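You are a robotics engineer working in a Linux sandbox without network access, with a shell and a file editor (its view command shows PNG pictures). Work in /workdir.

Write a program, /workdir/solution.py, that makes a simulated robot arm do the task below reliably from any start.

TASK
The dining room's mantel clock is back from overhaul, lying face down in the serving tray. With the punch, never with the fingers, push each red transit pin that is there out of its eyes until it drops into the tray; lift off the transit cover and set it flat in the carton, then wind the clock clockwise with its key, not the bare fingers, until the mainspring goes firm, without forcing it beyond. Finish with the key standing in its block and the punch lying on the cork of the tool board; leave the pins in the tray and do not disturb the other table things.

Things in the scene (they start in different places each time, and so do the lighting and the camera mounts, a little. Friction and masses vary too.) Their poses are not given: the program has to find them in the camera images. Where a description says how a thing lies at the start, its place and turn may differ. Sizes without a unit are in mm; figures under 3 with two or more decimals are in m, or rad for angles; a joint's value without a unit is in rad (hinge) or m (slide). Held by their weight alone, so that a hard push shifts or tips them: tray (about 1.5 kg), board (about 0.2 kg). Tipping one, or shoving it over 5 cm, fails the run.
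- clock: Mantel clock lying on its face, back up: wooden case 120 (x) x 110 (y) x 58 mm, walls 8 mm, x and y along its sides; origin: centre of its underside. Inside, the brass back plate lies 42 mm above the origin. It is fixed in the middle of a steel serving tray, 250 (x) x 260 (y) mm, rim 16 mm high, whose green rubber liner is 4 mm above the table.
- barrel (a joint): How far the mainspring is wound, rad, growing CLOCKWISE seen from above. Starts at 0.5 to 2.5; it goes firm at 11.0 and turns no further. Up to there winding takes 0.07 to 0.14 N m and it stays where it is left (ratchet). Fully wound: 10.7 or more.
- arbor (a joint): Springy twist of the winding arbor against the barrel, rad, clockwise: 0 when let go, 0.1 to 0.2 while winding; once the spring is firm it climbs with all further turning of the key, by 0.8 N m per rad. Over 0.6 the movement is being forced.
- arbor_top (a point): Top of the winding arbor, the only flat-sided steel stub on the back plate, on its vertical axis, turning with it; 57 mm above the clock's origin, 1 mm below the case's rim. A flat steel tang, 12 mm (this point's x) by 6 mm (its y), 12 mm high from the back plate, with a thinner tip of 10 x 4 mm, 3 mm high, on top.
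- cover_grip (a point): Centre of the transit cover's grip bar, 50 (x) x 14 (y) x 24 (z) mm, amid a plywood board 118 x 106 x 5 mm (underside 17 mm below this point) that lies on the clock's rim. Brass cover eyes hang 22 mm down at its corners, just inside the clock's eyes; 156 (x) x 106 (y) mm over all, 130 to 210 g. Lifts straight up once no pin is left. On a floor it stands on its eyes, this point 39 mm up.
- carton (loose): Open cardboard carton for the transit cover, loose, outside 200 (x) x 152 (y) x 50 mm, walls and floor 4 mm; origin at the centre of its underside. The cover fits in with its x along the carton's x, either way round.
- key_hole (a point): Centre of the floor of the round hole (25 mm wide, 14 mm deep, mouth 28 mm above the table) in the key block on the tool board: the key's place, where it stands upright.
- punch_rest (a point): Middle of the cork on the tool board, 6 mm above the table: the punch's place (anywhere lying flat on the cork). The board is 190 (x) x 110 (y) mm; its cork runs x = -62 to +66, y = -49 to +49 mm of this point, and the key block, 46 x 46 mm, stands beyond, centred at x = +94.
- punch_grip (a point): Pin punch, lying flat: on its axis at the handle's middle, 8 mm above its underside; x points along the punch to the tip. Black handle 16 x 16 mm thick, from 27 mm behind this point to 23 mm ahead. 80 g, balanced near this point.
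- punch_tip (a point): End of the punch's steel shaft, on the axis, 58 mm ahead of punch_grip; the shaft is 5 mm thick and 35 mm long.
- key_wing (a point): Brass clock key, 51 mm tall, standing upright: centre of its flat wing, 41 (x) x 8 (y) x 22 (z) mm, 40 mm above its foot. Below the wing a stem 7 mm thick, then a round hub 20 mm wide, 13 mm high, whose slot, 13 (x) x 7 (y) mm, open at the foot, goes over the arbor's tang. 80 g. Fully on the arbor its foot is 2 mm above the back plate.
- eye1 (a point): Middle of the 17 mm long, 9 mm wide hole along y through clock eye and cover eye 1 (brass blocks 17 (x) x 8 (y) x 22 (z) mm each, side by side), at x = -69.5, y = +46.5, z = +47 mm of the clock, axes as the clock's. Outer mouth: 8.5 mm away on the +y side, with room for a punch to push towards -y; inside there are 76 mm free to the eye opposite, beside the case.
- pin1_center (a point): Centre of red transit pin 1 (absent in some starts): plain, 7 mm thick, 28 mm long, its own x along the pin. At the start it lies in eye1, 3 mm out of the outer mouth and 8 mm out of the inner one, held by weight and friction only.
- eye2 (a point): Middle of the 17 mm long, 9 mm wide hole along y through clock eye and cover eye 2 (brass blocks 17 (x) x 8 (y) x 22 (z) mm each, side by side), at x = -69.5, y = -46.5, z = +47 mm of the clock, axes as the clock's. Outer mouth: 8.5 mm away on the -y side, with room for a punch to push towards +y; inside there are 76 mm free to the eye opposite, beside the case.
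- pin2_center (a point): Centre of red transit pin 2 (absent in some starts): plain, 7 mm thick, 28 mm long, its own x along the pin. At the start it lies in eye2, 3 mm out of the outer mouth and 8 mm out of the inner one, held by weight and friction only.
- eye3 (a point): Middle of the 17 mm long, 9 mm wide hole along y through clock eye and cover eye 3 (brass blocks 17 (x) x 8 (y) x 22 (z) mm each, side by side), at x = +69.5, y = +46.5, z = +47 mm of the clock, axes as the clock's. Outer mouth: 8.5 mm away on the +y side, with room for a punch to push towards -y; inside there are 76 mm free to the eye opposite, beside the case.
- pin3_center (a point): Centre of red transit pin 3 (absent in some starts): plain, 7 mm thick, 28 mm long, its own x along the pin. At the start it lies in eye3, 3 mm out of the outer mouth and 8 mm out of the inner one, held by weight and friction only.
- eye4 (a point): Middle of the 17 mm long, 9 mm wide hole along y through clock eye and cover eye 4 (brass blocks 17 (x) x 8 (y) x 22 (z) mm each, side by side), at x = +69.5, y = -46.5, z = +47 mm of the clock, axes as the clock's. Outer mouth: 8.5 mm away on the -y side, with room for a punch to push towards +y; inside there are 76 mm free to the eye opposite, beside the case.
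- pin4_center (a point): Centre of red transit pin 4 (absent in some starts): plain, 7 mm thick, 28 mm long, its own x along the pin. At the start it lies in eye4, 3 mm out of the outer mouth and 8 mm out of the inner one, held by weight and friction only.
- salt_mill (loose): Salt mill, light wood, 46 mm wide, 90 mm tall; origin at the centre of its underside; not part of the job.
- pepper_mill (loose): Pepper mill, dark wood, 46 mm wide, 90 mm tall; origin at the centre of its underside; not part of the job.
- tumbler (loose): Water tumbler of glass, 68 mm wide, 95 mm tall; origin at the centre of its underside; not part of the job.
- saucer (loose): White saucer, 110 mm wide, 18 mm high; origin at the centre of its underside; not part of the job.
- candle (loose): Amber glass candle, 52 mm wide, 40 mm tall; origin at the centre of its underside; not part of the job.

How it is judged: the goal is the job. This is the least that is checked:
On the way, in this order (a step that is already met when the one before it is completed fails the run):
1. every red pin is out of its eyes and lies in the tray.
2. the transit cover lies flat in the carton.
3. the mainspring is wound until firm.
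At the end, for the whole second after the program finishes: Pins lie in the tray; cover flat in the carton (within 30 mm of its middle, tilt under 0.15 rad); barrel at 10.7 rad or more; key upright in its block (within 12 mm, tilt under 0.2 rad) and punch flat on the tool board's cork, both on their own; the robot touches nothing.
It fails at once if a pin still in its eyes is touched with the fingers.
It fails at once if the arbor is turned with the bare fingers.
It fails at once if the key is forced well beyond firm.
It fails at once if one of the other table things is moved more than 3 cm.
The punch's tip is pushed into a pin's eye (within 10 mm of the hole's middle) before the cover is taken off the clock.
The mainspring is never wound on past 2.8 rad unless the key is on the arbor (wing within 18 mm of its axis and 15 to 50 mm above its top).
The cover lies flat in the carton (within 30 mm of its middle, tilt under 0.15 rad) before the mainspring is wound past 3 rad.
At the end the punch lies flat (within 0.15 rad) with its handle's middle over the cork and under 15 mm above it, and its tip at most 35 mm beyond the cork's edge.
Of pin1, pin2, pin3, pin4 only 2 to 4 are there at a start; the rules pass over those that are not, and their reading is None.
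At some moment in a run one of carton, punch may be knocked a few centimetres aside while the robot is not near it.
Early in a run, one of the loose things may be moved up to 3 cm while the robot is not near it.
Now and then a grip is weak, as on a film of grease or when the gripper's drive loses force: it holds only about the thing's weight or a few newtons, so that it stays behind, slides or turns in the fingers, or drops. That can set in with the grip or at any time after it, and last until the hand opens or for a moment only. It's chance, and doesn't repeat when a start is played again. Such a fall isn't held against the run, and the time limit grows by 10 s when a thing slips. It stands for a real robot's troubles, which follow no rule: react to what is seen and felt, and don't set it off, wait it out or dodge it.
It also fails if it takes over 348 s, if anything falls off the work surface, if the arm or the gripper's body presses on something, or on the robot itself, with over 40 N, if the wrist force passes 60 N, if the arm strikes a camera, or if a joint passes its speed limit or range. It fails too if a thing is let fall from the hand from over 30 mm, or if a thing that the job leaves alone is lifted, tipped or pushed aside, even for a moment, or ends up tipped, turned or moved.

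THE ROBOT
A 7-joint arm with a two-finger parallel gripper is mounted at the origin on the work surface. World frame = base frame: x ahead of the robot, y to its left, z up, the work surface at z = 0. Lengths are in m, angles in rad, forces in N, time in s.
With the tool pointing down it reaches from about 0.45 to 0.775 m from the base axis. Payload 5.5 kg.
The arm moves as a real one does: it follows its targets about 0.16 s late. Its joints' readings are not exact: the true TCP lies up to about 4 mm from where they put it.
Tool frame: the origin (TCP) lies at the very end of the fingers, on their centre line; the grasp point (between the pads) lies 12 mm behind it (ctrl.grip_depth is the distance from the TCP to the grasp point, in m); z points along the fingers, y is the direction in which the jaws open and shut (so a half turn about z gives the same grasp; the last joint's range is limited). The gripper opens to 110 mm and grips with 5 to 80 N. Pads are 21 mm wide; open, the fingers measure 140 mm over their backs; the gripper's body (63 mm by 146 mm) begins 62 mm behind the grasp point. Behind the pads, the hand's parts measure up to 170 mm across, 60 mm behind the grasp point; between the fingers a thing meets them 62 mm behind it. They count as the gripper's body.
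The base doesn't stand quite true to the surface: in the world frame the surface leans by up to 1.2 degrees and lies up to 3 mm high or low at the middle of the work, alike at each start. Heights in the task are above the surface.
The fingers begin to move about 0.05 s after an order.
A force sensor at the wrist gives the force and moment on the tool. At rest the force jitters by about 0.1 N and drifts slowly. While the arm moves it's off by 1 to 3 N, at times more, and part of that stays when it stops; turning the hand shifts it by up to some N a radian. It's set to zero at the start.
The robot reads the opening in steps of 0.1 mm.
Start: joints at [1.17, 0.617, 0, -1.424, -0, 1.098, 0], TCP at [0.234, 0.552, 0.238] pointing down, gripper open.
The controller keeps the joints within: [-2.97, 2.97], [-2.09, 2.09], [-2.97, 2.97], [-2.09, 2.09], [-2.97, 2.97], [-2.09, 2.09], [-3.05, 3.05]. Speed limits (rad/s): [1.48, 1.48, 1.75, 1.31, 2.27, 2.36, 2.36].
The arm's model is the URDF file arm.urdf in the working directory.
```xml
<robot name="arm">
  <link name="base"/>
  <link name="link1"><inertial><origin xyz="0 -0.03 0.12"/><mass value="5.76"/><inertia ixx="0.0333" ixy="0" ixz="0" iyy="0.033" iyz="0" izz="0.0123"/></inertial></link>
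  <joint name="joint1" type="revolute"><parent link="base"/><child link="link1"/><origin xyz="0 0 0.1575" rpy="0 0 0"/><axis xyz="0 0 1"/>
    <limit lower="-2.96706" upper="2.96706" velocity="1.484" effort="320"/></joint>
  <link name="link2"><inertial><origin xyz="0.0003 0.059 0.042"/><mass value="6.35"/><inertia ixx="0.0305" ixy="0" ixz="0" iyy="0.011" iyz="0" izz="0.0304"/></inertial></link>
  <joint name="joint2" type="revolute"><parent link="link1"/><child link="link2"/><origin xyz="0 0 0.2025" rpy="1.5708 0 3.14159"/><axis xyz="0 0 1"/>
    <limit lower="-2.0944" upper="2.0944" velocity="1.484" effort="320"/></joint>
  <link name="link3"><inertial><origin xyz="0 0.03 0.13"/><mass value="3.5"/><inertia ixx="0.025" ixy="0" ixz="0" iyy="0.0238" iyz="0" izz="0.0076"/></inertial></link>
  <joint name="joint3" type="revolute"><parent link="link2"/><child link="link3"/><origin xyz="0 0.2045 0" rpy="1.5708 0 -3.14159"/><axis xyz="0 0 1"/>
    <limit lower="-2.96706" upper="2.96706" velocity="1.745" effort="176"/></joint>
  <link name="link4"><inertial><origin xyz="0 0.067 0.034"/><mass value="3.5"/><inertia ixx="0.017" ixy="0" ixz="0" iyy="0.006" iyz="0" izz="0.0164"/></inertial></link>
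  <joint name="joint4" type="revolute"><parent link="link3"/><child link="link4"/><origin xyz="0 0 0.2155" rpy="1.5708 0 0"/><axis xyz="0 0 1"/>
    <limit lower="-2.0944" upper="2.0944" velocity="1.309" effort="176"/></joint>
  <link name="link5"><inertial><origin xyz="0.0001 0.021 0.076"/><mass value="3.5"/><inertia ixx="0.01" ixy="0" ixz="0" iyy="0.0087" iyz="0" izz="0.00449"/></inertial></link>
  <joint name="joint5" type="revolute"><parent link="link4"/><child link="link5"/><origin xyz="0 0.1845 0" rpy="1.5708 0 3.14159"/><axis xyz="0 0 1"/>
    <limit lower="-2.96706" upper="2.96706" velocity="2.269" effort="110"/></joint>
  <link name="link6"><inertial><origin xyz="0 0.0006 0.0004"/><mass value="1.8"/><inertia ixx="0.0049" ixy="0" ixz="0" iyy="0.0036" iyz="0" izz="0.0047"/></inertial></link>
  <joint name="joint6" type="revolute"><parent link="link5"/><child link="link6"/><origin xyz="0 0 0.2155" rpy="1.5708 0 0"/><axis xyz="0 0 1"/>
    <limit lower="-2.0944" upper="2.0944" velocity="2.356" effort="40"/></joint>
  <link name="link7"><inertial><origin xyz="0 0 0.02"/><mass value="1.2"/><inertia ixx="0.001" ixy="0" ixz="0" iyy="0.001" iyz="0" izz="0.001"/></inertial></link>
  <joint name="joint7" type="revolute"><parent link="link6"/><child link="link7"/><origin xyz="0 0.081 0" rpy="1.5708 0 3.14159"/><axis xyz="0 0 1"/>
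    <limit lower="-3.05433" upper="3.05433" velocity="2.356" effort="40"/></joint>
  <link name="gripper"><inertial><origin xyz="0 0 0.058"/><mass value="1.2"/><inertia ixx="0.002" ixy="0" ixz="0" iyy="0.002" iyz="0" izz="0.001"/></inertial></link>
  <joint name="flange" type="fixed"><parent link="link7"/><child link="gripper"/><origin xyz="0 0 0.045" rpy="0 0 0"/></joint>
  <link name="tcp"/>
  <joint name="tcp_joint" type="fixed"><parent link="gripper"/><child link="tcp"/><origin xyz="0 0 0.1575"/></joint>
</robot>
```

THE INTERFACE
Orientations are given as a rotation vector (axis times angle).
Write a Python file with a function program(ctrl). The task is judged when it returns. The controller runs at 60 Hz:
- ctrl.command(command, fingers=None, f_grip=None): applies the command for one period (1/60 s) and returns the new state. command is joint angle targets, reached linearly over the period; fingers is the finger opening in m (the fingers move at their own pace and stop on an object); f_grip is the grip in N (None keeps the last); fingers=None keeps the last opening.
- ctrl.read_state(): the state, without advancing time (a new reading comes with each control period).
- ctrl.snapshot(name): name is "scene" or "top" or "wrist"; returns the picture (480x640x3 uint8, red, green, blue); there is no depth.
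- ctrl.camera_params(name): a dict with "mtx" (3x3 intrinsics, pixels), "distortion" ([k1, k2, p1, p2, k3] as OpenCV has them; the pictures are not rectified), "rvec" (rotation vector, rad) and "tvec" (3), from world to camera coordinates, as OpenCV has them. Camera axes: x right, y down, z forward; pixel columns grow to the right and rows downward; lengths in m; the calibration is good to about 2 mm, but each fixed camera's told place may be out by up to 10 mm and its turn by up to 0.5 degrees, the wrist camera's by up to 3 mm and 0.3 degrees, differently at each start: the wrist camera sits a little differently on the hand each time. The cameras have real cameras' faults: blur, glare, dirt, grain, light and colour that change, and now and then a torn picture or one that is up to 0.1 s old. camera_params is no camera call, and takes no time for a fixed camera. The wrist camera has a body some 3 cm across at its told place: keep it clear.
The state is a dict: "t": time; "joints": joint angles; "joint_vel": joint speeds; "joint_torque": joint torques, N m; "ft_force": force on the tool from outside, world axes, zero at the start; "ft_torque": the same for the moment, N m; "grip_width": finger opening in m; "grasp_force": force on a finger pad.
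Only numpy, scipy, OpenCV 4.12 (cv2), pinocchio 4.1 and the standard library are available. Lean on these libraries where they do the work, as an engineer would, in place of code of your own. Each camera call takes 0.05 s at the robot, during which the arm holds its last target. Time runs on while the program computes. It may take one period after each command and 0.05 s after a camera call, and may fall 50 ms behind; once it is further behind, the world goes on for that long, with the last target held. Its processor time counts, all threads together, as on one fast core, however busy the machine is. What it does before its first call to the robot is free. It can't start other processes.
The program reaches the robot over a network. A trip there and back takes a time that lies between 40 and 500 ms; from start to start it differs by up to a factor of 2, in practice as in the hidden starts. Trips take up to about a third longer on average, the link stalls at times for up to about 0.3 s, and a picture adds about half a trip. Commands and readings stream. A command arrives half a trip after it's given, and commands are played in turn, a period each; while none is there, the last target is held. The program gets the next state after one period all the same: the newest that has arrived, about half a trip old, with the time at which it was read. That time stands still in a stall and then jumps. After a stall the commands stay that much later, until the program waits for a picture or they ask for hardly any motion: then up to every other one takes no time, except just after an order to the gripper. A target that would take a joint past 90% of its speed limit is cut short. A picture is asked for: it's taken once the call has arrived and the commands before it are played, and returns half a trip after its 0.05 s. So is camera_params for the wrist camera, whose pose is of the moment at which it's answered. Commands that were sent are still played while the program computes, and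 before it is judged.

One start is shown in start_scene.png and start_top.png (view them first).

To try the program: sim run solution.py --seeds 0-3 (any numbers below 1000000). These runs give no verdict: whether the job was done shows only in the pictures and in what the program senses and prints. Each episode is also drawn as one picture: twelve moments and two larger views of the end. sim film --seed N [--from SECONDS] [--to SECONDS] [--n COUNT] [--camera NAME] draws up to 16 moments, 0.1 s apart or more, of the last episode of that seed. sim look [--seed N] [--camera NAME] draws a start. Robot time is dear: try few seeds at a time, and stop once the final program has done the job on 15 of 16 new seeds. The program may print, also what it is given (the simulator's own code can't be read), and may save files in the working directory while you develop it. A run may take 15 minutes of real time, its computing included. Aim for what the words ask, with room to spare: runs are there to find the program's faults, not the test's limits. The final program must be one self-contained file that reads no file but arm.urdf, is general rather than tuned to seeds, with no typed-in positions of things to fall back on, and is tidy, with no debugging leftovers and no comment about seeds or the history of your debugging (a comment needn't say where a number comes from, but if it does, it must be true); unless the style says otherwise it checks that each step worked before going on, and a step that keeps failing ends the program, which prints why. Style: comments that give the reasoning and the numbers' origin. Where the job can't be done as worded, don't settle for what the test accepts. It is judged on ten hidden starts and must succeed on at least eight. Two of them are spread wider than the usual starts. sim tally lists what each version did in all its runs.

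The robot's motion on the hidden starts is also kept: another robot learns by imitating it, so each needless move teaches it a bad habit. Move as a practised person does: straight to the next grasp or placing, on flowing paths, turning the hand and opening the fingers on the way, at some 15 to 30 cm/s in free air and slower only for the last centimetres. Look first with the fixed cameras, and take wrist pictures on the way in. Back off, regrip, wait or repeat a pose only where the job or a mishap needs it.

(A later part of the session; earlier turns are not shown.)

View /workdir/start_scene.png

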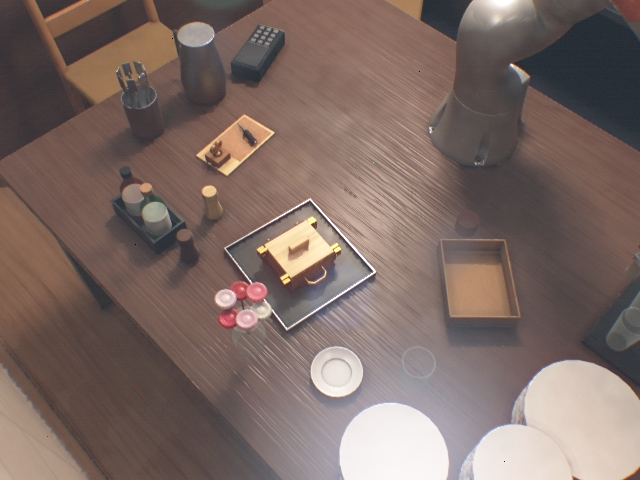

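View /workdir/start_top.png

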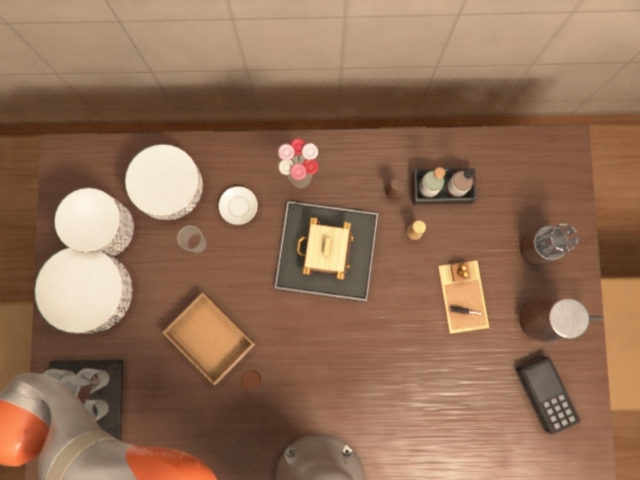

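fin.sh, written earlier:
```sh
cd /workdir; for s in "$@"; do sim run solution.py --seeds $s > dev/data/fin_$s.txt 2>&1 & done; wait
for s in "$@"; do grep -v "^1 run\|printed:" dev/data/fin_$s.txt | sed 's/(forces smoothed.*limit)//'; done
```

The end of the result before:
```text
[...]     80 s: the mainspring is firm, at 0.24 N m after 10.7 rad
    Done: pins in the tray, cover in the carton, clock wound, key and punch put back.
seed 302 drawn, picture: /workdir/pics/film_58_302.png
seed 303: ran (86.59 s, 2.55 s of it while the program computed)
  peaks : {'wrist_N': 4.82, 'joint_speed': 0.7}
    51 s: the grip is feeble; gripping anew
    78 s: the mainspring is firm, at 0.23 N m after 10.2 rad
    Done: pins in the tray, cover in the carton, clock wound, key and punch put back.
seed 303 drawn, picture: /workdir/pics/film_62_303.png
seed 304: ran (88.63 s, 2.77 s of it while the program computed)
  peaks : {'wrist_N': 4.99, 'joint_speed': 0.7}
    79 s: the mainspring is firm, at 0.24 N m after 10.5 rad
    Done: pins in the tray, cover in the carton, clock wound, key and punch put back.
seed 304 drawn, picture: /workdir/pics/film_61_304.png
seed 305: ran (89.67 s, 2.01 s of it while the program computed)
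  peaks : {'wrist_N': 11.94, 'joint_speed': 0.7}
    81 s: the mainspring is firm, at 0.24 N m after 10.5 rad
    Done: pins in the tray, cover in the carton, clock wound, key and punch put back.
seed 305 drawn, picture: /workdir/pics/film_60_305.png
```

```bash
cd /workdir/dev; bash fin.sh 306 307 308; bash fin.sh 309 310 311; bash fin.sh 312 313;  bash fin.sh 314 315
```

```text
seed 306: ran (81.1 s, 2.39 s of it while the program computed)
  peaks : {'wrist_N': 4.38, 'joint_speed': 0.7}
    72 s: the mainspring is firm, at 0.23 N m after 10.3 rad
    Done: pins in the tray, cover in the carton, clock wound, key and punch put back.
seed 306 drawn, picture: /workdir/pics/film_65_306.png
seed 307: ran (88.94 s, 2.26 s of it while the program computed)
  peaks : {'wrist_N': 24.88, 'joint_speed': 0.7}
    75 s: the key has turned in the fingers
    80 s: the mainspring is firm, at 0.24 N m after 9.4 rad
    Done: pins in the tray, cover in the carton, clock wound, key and punch put back.
seed 307 drawn, picture: /workdir/pics/film_63_307.png
seed 308: ran (85.48 s, 1.94 s of it while the program computed)
  peaks : {'wrist_N': 3.94, 'joint_speed': 0.7}
    76 s: the mainspring is firm, at 0.21 N m after 10.5 rad
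    Done: pins in the tray, cover in the carton, clock wound, key and punch put back.
seed 308 drawn, picture: /workdir/pics/film_64_308.png
seed 309: ran (86.08 s, 2.58 s of it while the program computed)
  peaks : {'wrist_N': 5.72, 'joint_speed': 0.7}
    78 s: the mainspring is firm, at 0.23 N m after 9.8 rad
    Done: pins in the tray, cover in the carton, clock wound, key and punch put back.
seed 309 drawn, picture: /workdir/pics/film_68_309.png
seed 310: ran (77.1 s, 2.48 s of it while the program computed)
  peaks : {'wrist_N': 8.38, 'joint_speed': 0.7}
    68 s: the mainspring is firm, at 0.24 N m after 9.6 rad
    Done: pins in the tray, cover in the carton, clock wound, key and punch put back.
seed 310 drawn, picture: /workdir/pics/film_67_310.png
seed 311: ran (76.66 s, 2.23 s of it while the program computed)
  peaks : {'wrist_N': 4.71, 'joint_speed': 0.7}
    31 s: the grip is feeble; gripping anew
    68 s: the mainspring is firm, at 0.25 N m after 9.3 rad
    Done: pins in the tray, cover in the carton, clock wound, key and punch put back.
seed 311 drawn, picture: /workdir/pics/film_66_311.png
seed 312: ran (91.82 s, 2.58 s of it while the program computed)
  peaks : {'wrist_N': 4.09, 'joint_speed': 0.7}
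    83 s: the mainspring is firm, at 0.23 N m after 10.7 rad
    Done: pins in the tray, cover in the carton, clock wound, key and punch put back.
seed 312 drawn, picture: /workdir/pics/film_70_312.png
seed 313: ran (89.78 s, 2.5 s of it while the program computed)
  peaks : {'wrist_N': 8.79, 'joint_speed': 0.7}
    15 s: the punch has missed an eye
    42 s: the grip is feeble; gripping anew
    81 s: the mainspring is firm, at 0.23 N m after 9.5 rad
    Done: pins in the tray, cover in the carton, clock wound, key and punch put back.
seed 313 drawn, picture: /workdir/pics/film_69_313.png
seed 314: ran (82.04 s, 2.58 s of it while the program computed)
  peaks : {'wrist_N': 4.54, 'joint_speed': 0.7}
    44 s: the grip is feeble; gripping anew
    73 s: the mainspring is firm, at 0.25 N m after 10.8 rad
    Done: pins in the tray, cover in the carton, clock wound, key and punch put back.
seed 314 drawn, picture: /workdir/pics/film_71_314.png
seed 315: ran (88.53 s, 2.12 s of it while the program computed)
  peaks : {'wrist_N': 5.96, 'joint_speed': 0.7}
    80 s: the mainspring is firm, at 0.22 N m after 10.7 rad
    Done: pins in the tray, cover in the carton, clock wound, key and punch put back.
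seed 315 drawn, picture: /workdir/pics/film_72_315.png
```

```bash
cd /workdir; python3 - <<'E'
import cv2,glob,numpy as np
for n,rng in enumerate((range(300,308),range(308,316))):
    ims=[]
    for s in rng:
        im=cv2.imread(sorted(glob.glob('pics/film_*_%d.png'%s))[-1])[675:]
        top=cv2.resize(im[110:380,720:1080],(600,450),interpolation=cv2.INTER_CUBIC)
        ims.append(cv2.putText(np.hstack([im[:,:600],top]),str(s),(10,440),0,1,(0,255,0),2))
    cv2.imwrite('dev/end%d.png'%n,np.vstack([np.hstack(ims[i:i+2]) for i in range(0,8,2)]))
E
sim tally | tail -8
```

View /workdir/dev/end0.png

View /workdir/dev/end1.png

```text
version 31, dev/try_101.py: 1 runs, on seeds 101; peak wrist force 5 N, highest fall 14 mm, largest shift of a thing to be left alone 3 mm
version 32, dev/try_100.py: 1 runs, on seeds 100; peak wrist force 4 N, highest fall 16 mm, largest shift of a thing to be left alone 0 mm
version 33, solution.py: 6 runs, on seeds 200-205; peak wrist force 60 N, highest fall 16 mm, largest shift of a thing to be left alone 0 mm
version 34, dev/try_205.py: 1 runs, on seeds 205; peak wrist force 64 N, highest fall 15 mm, largest shift of a thing to be left alone 0 mm
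version 35, dev/try_205.py: 1 runs, on seeds 205; peak wrist force 4 N, highest fall 14 mm, largest shift of a thing to be left alone 0 mm
version 36, dev/try_45.py: 1 runs, on seeds 45; peak wrist force 29 N, highest fall 14 mm, largest shift of a thing to be left alone 0 mm
version 37, dev/try_28.py: 1 runs, on seeds 28; peak wrist force 6 N, highest fall 12 mm, largest shift of a thing to be left alone 0 mm
version 38, solution.py as it stands: 16 runs, on seeds 300-315; peak wrist force 25 N, highest fall 16 mm, largest shift of a thing to be left alone 0 mm
```

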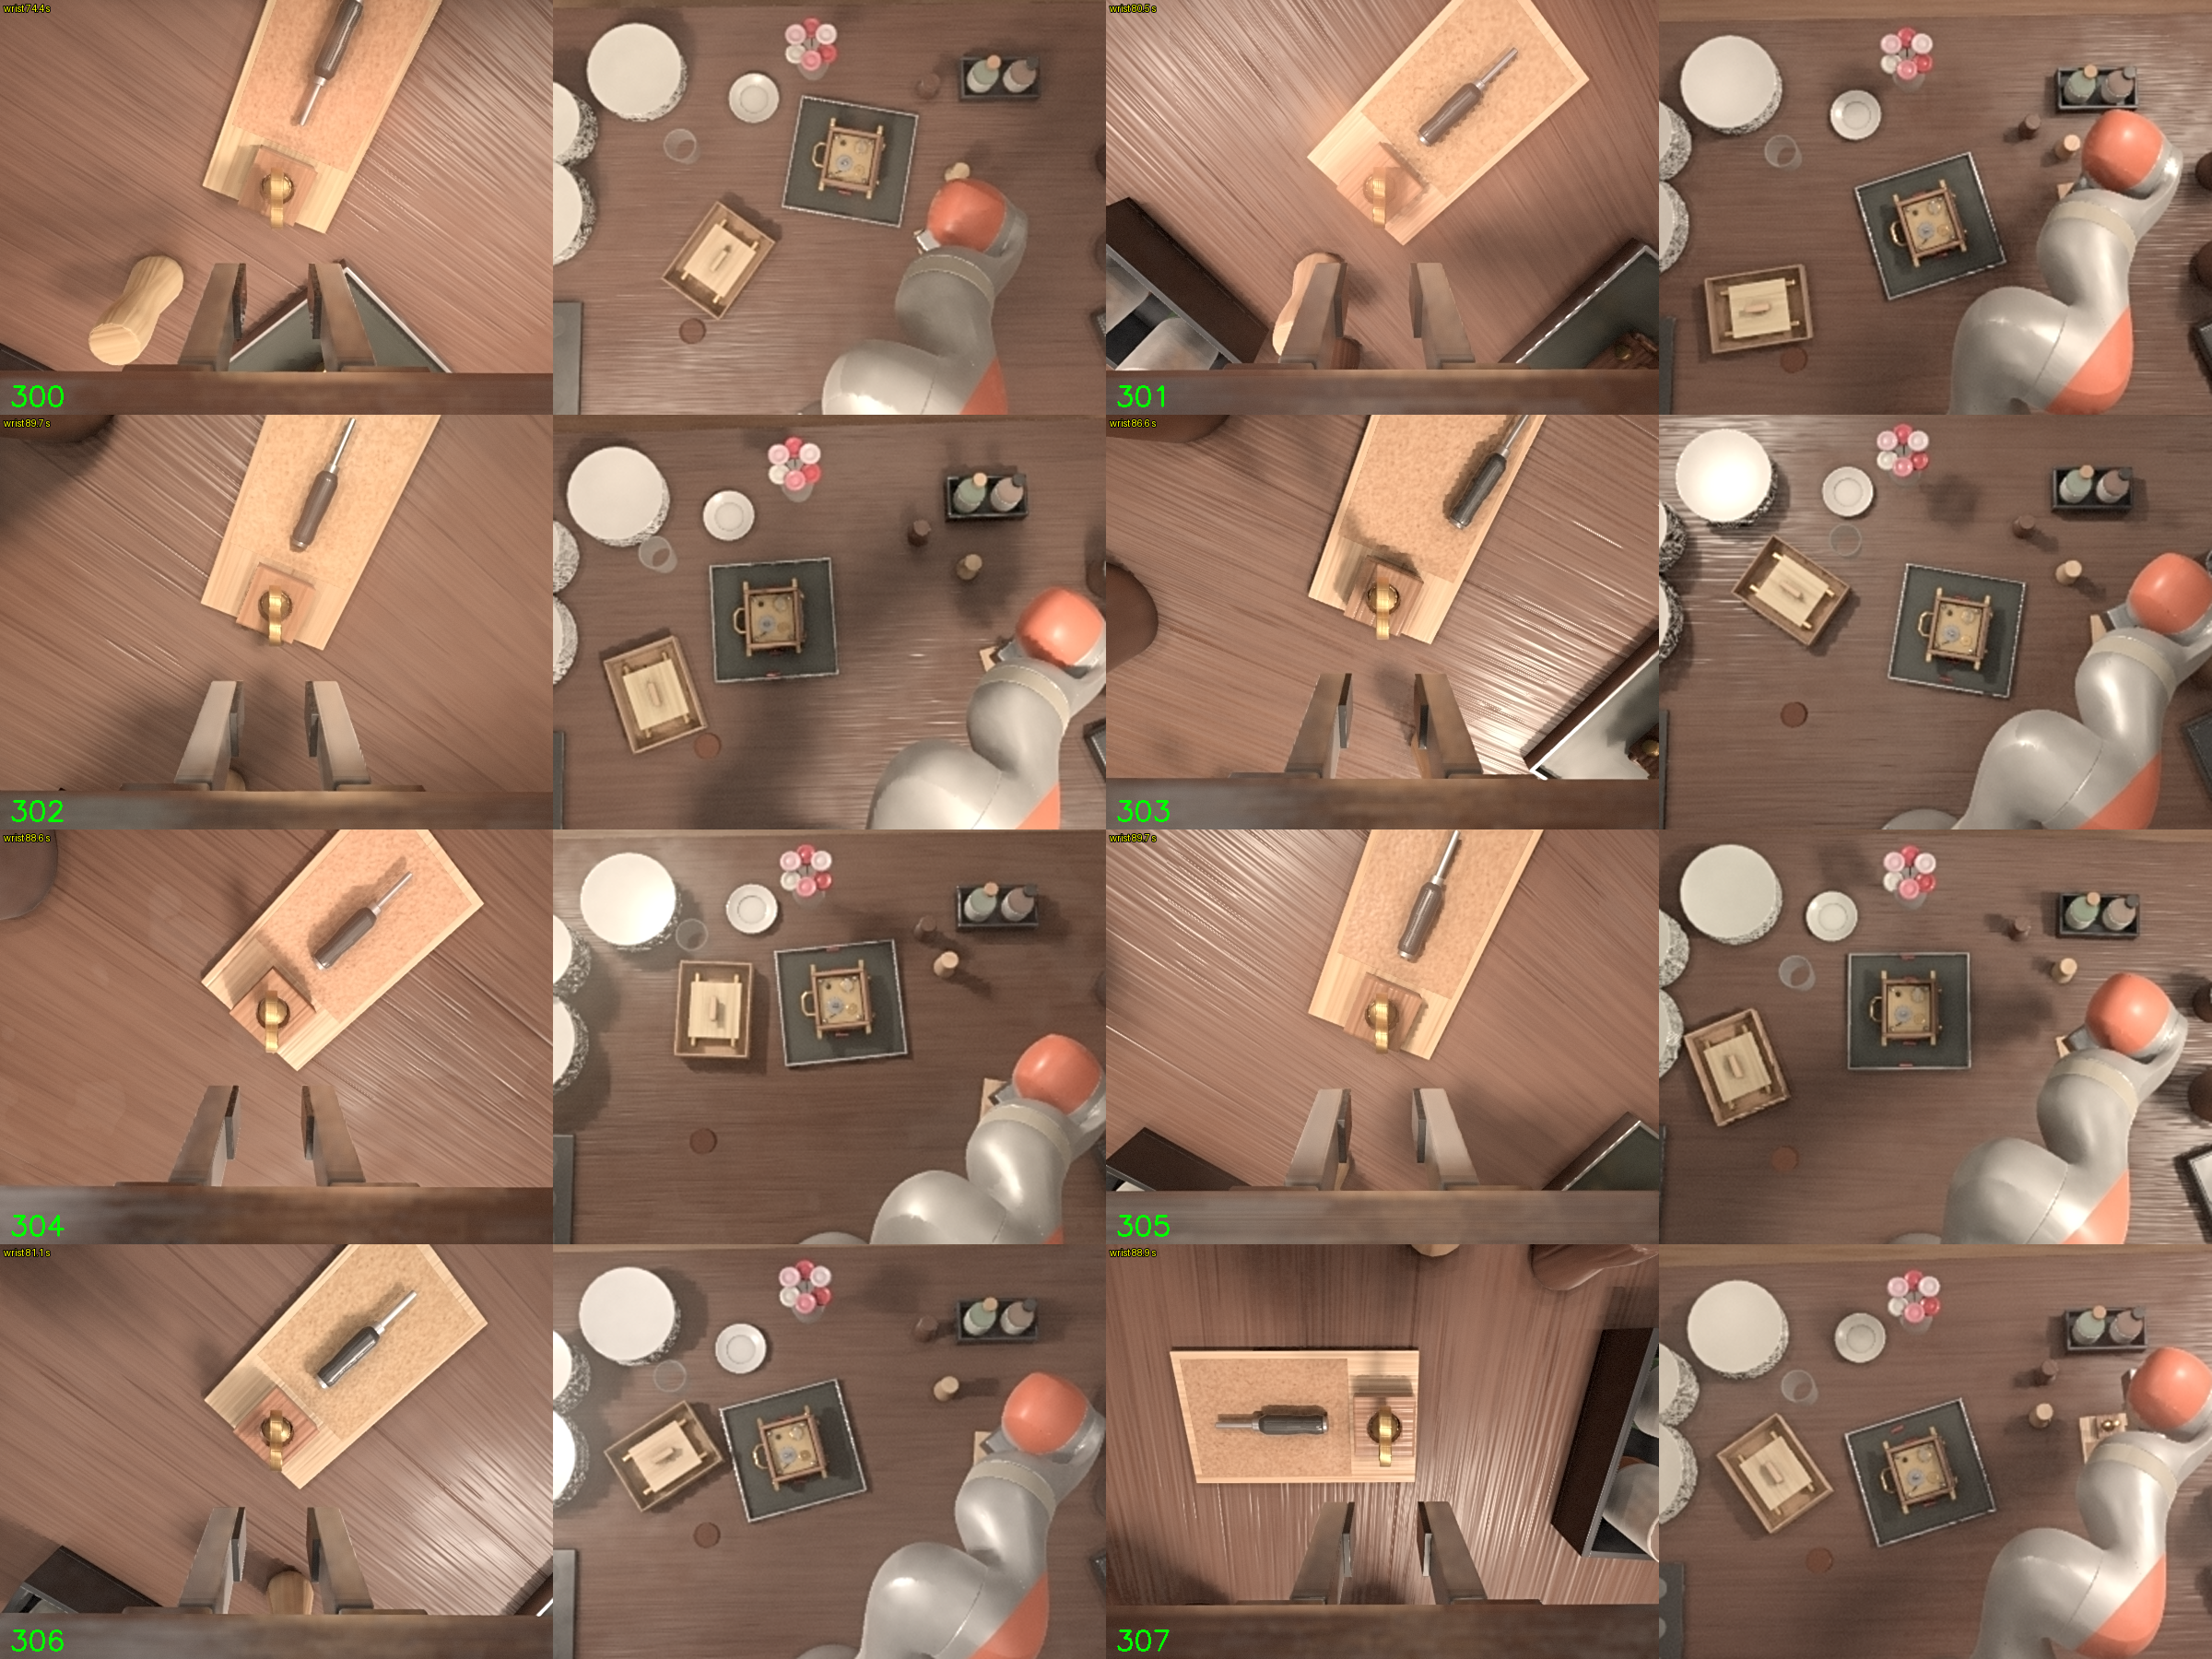

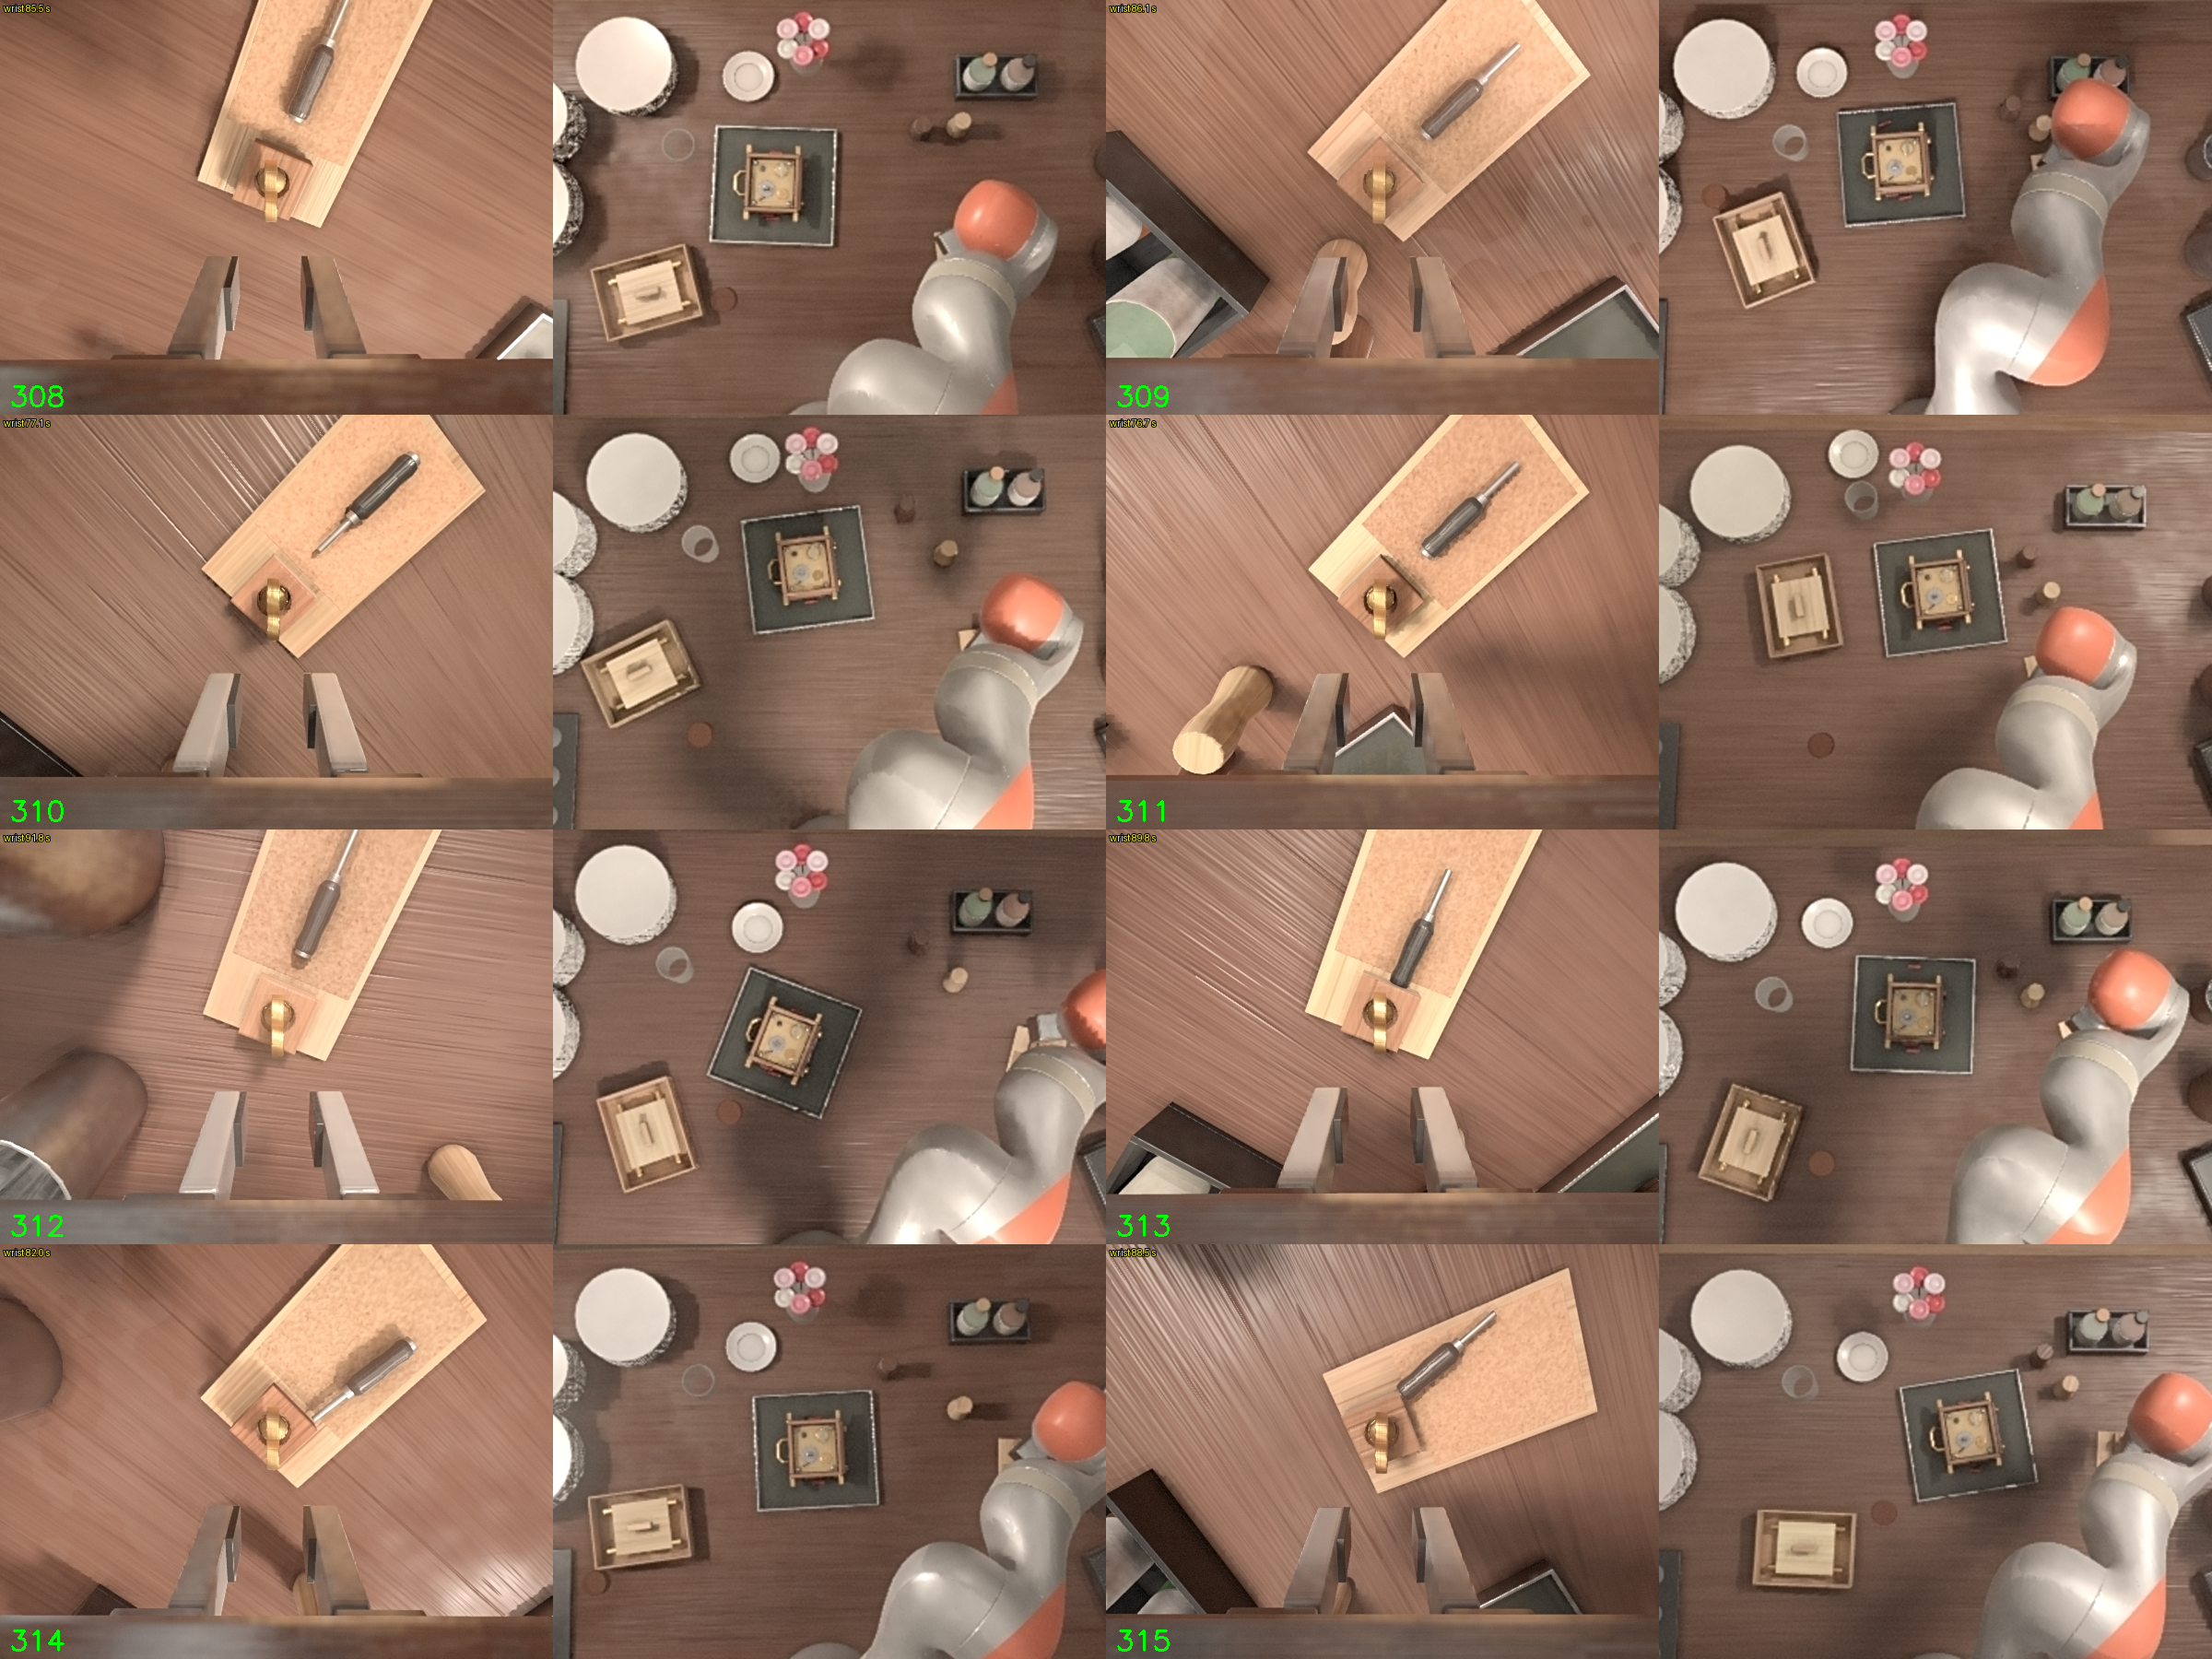

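```bash
cd /workdir; grep -n -i "seed\|debug\|pickle\|imwrite\|open(\"\|TODO" solution.py; grep -n "^import\|^from\|print(\|urdf" solution.py; awk 'length>120' solution.py | wc -l; sim tally | tail -1
```

```text
12:from collections import deque, namedtuple
13:from contextlib import suppress
14:from copy import copy
16:import cv2
17:import numpy as np
18:import pinocchio as pin
19:from scipy.ndimage import gaussian_filter1d
600:        self.model = pin.buildModelFromUrdf("arm.urdf")
834:        print(f"{self.state['t']:.0f} s: {text}")
1768:        print("Done: pins in the tray, cover in the carton, clock wound, key and punch put back.")
1770:        print("Stopped:", reason)
0
version 38, solution.py as it stands: 16 runs, on seeds 300-315; peak wrist force 25 N, highest fall 16 mm, largest shift of a thing to be left alone 0 mm
```

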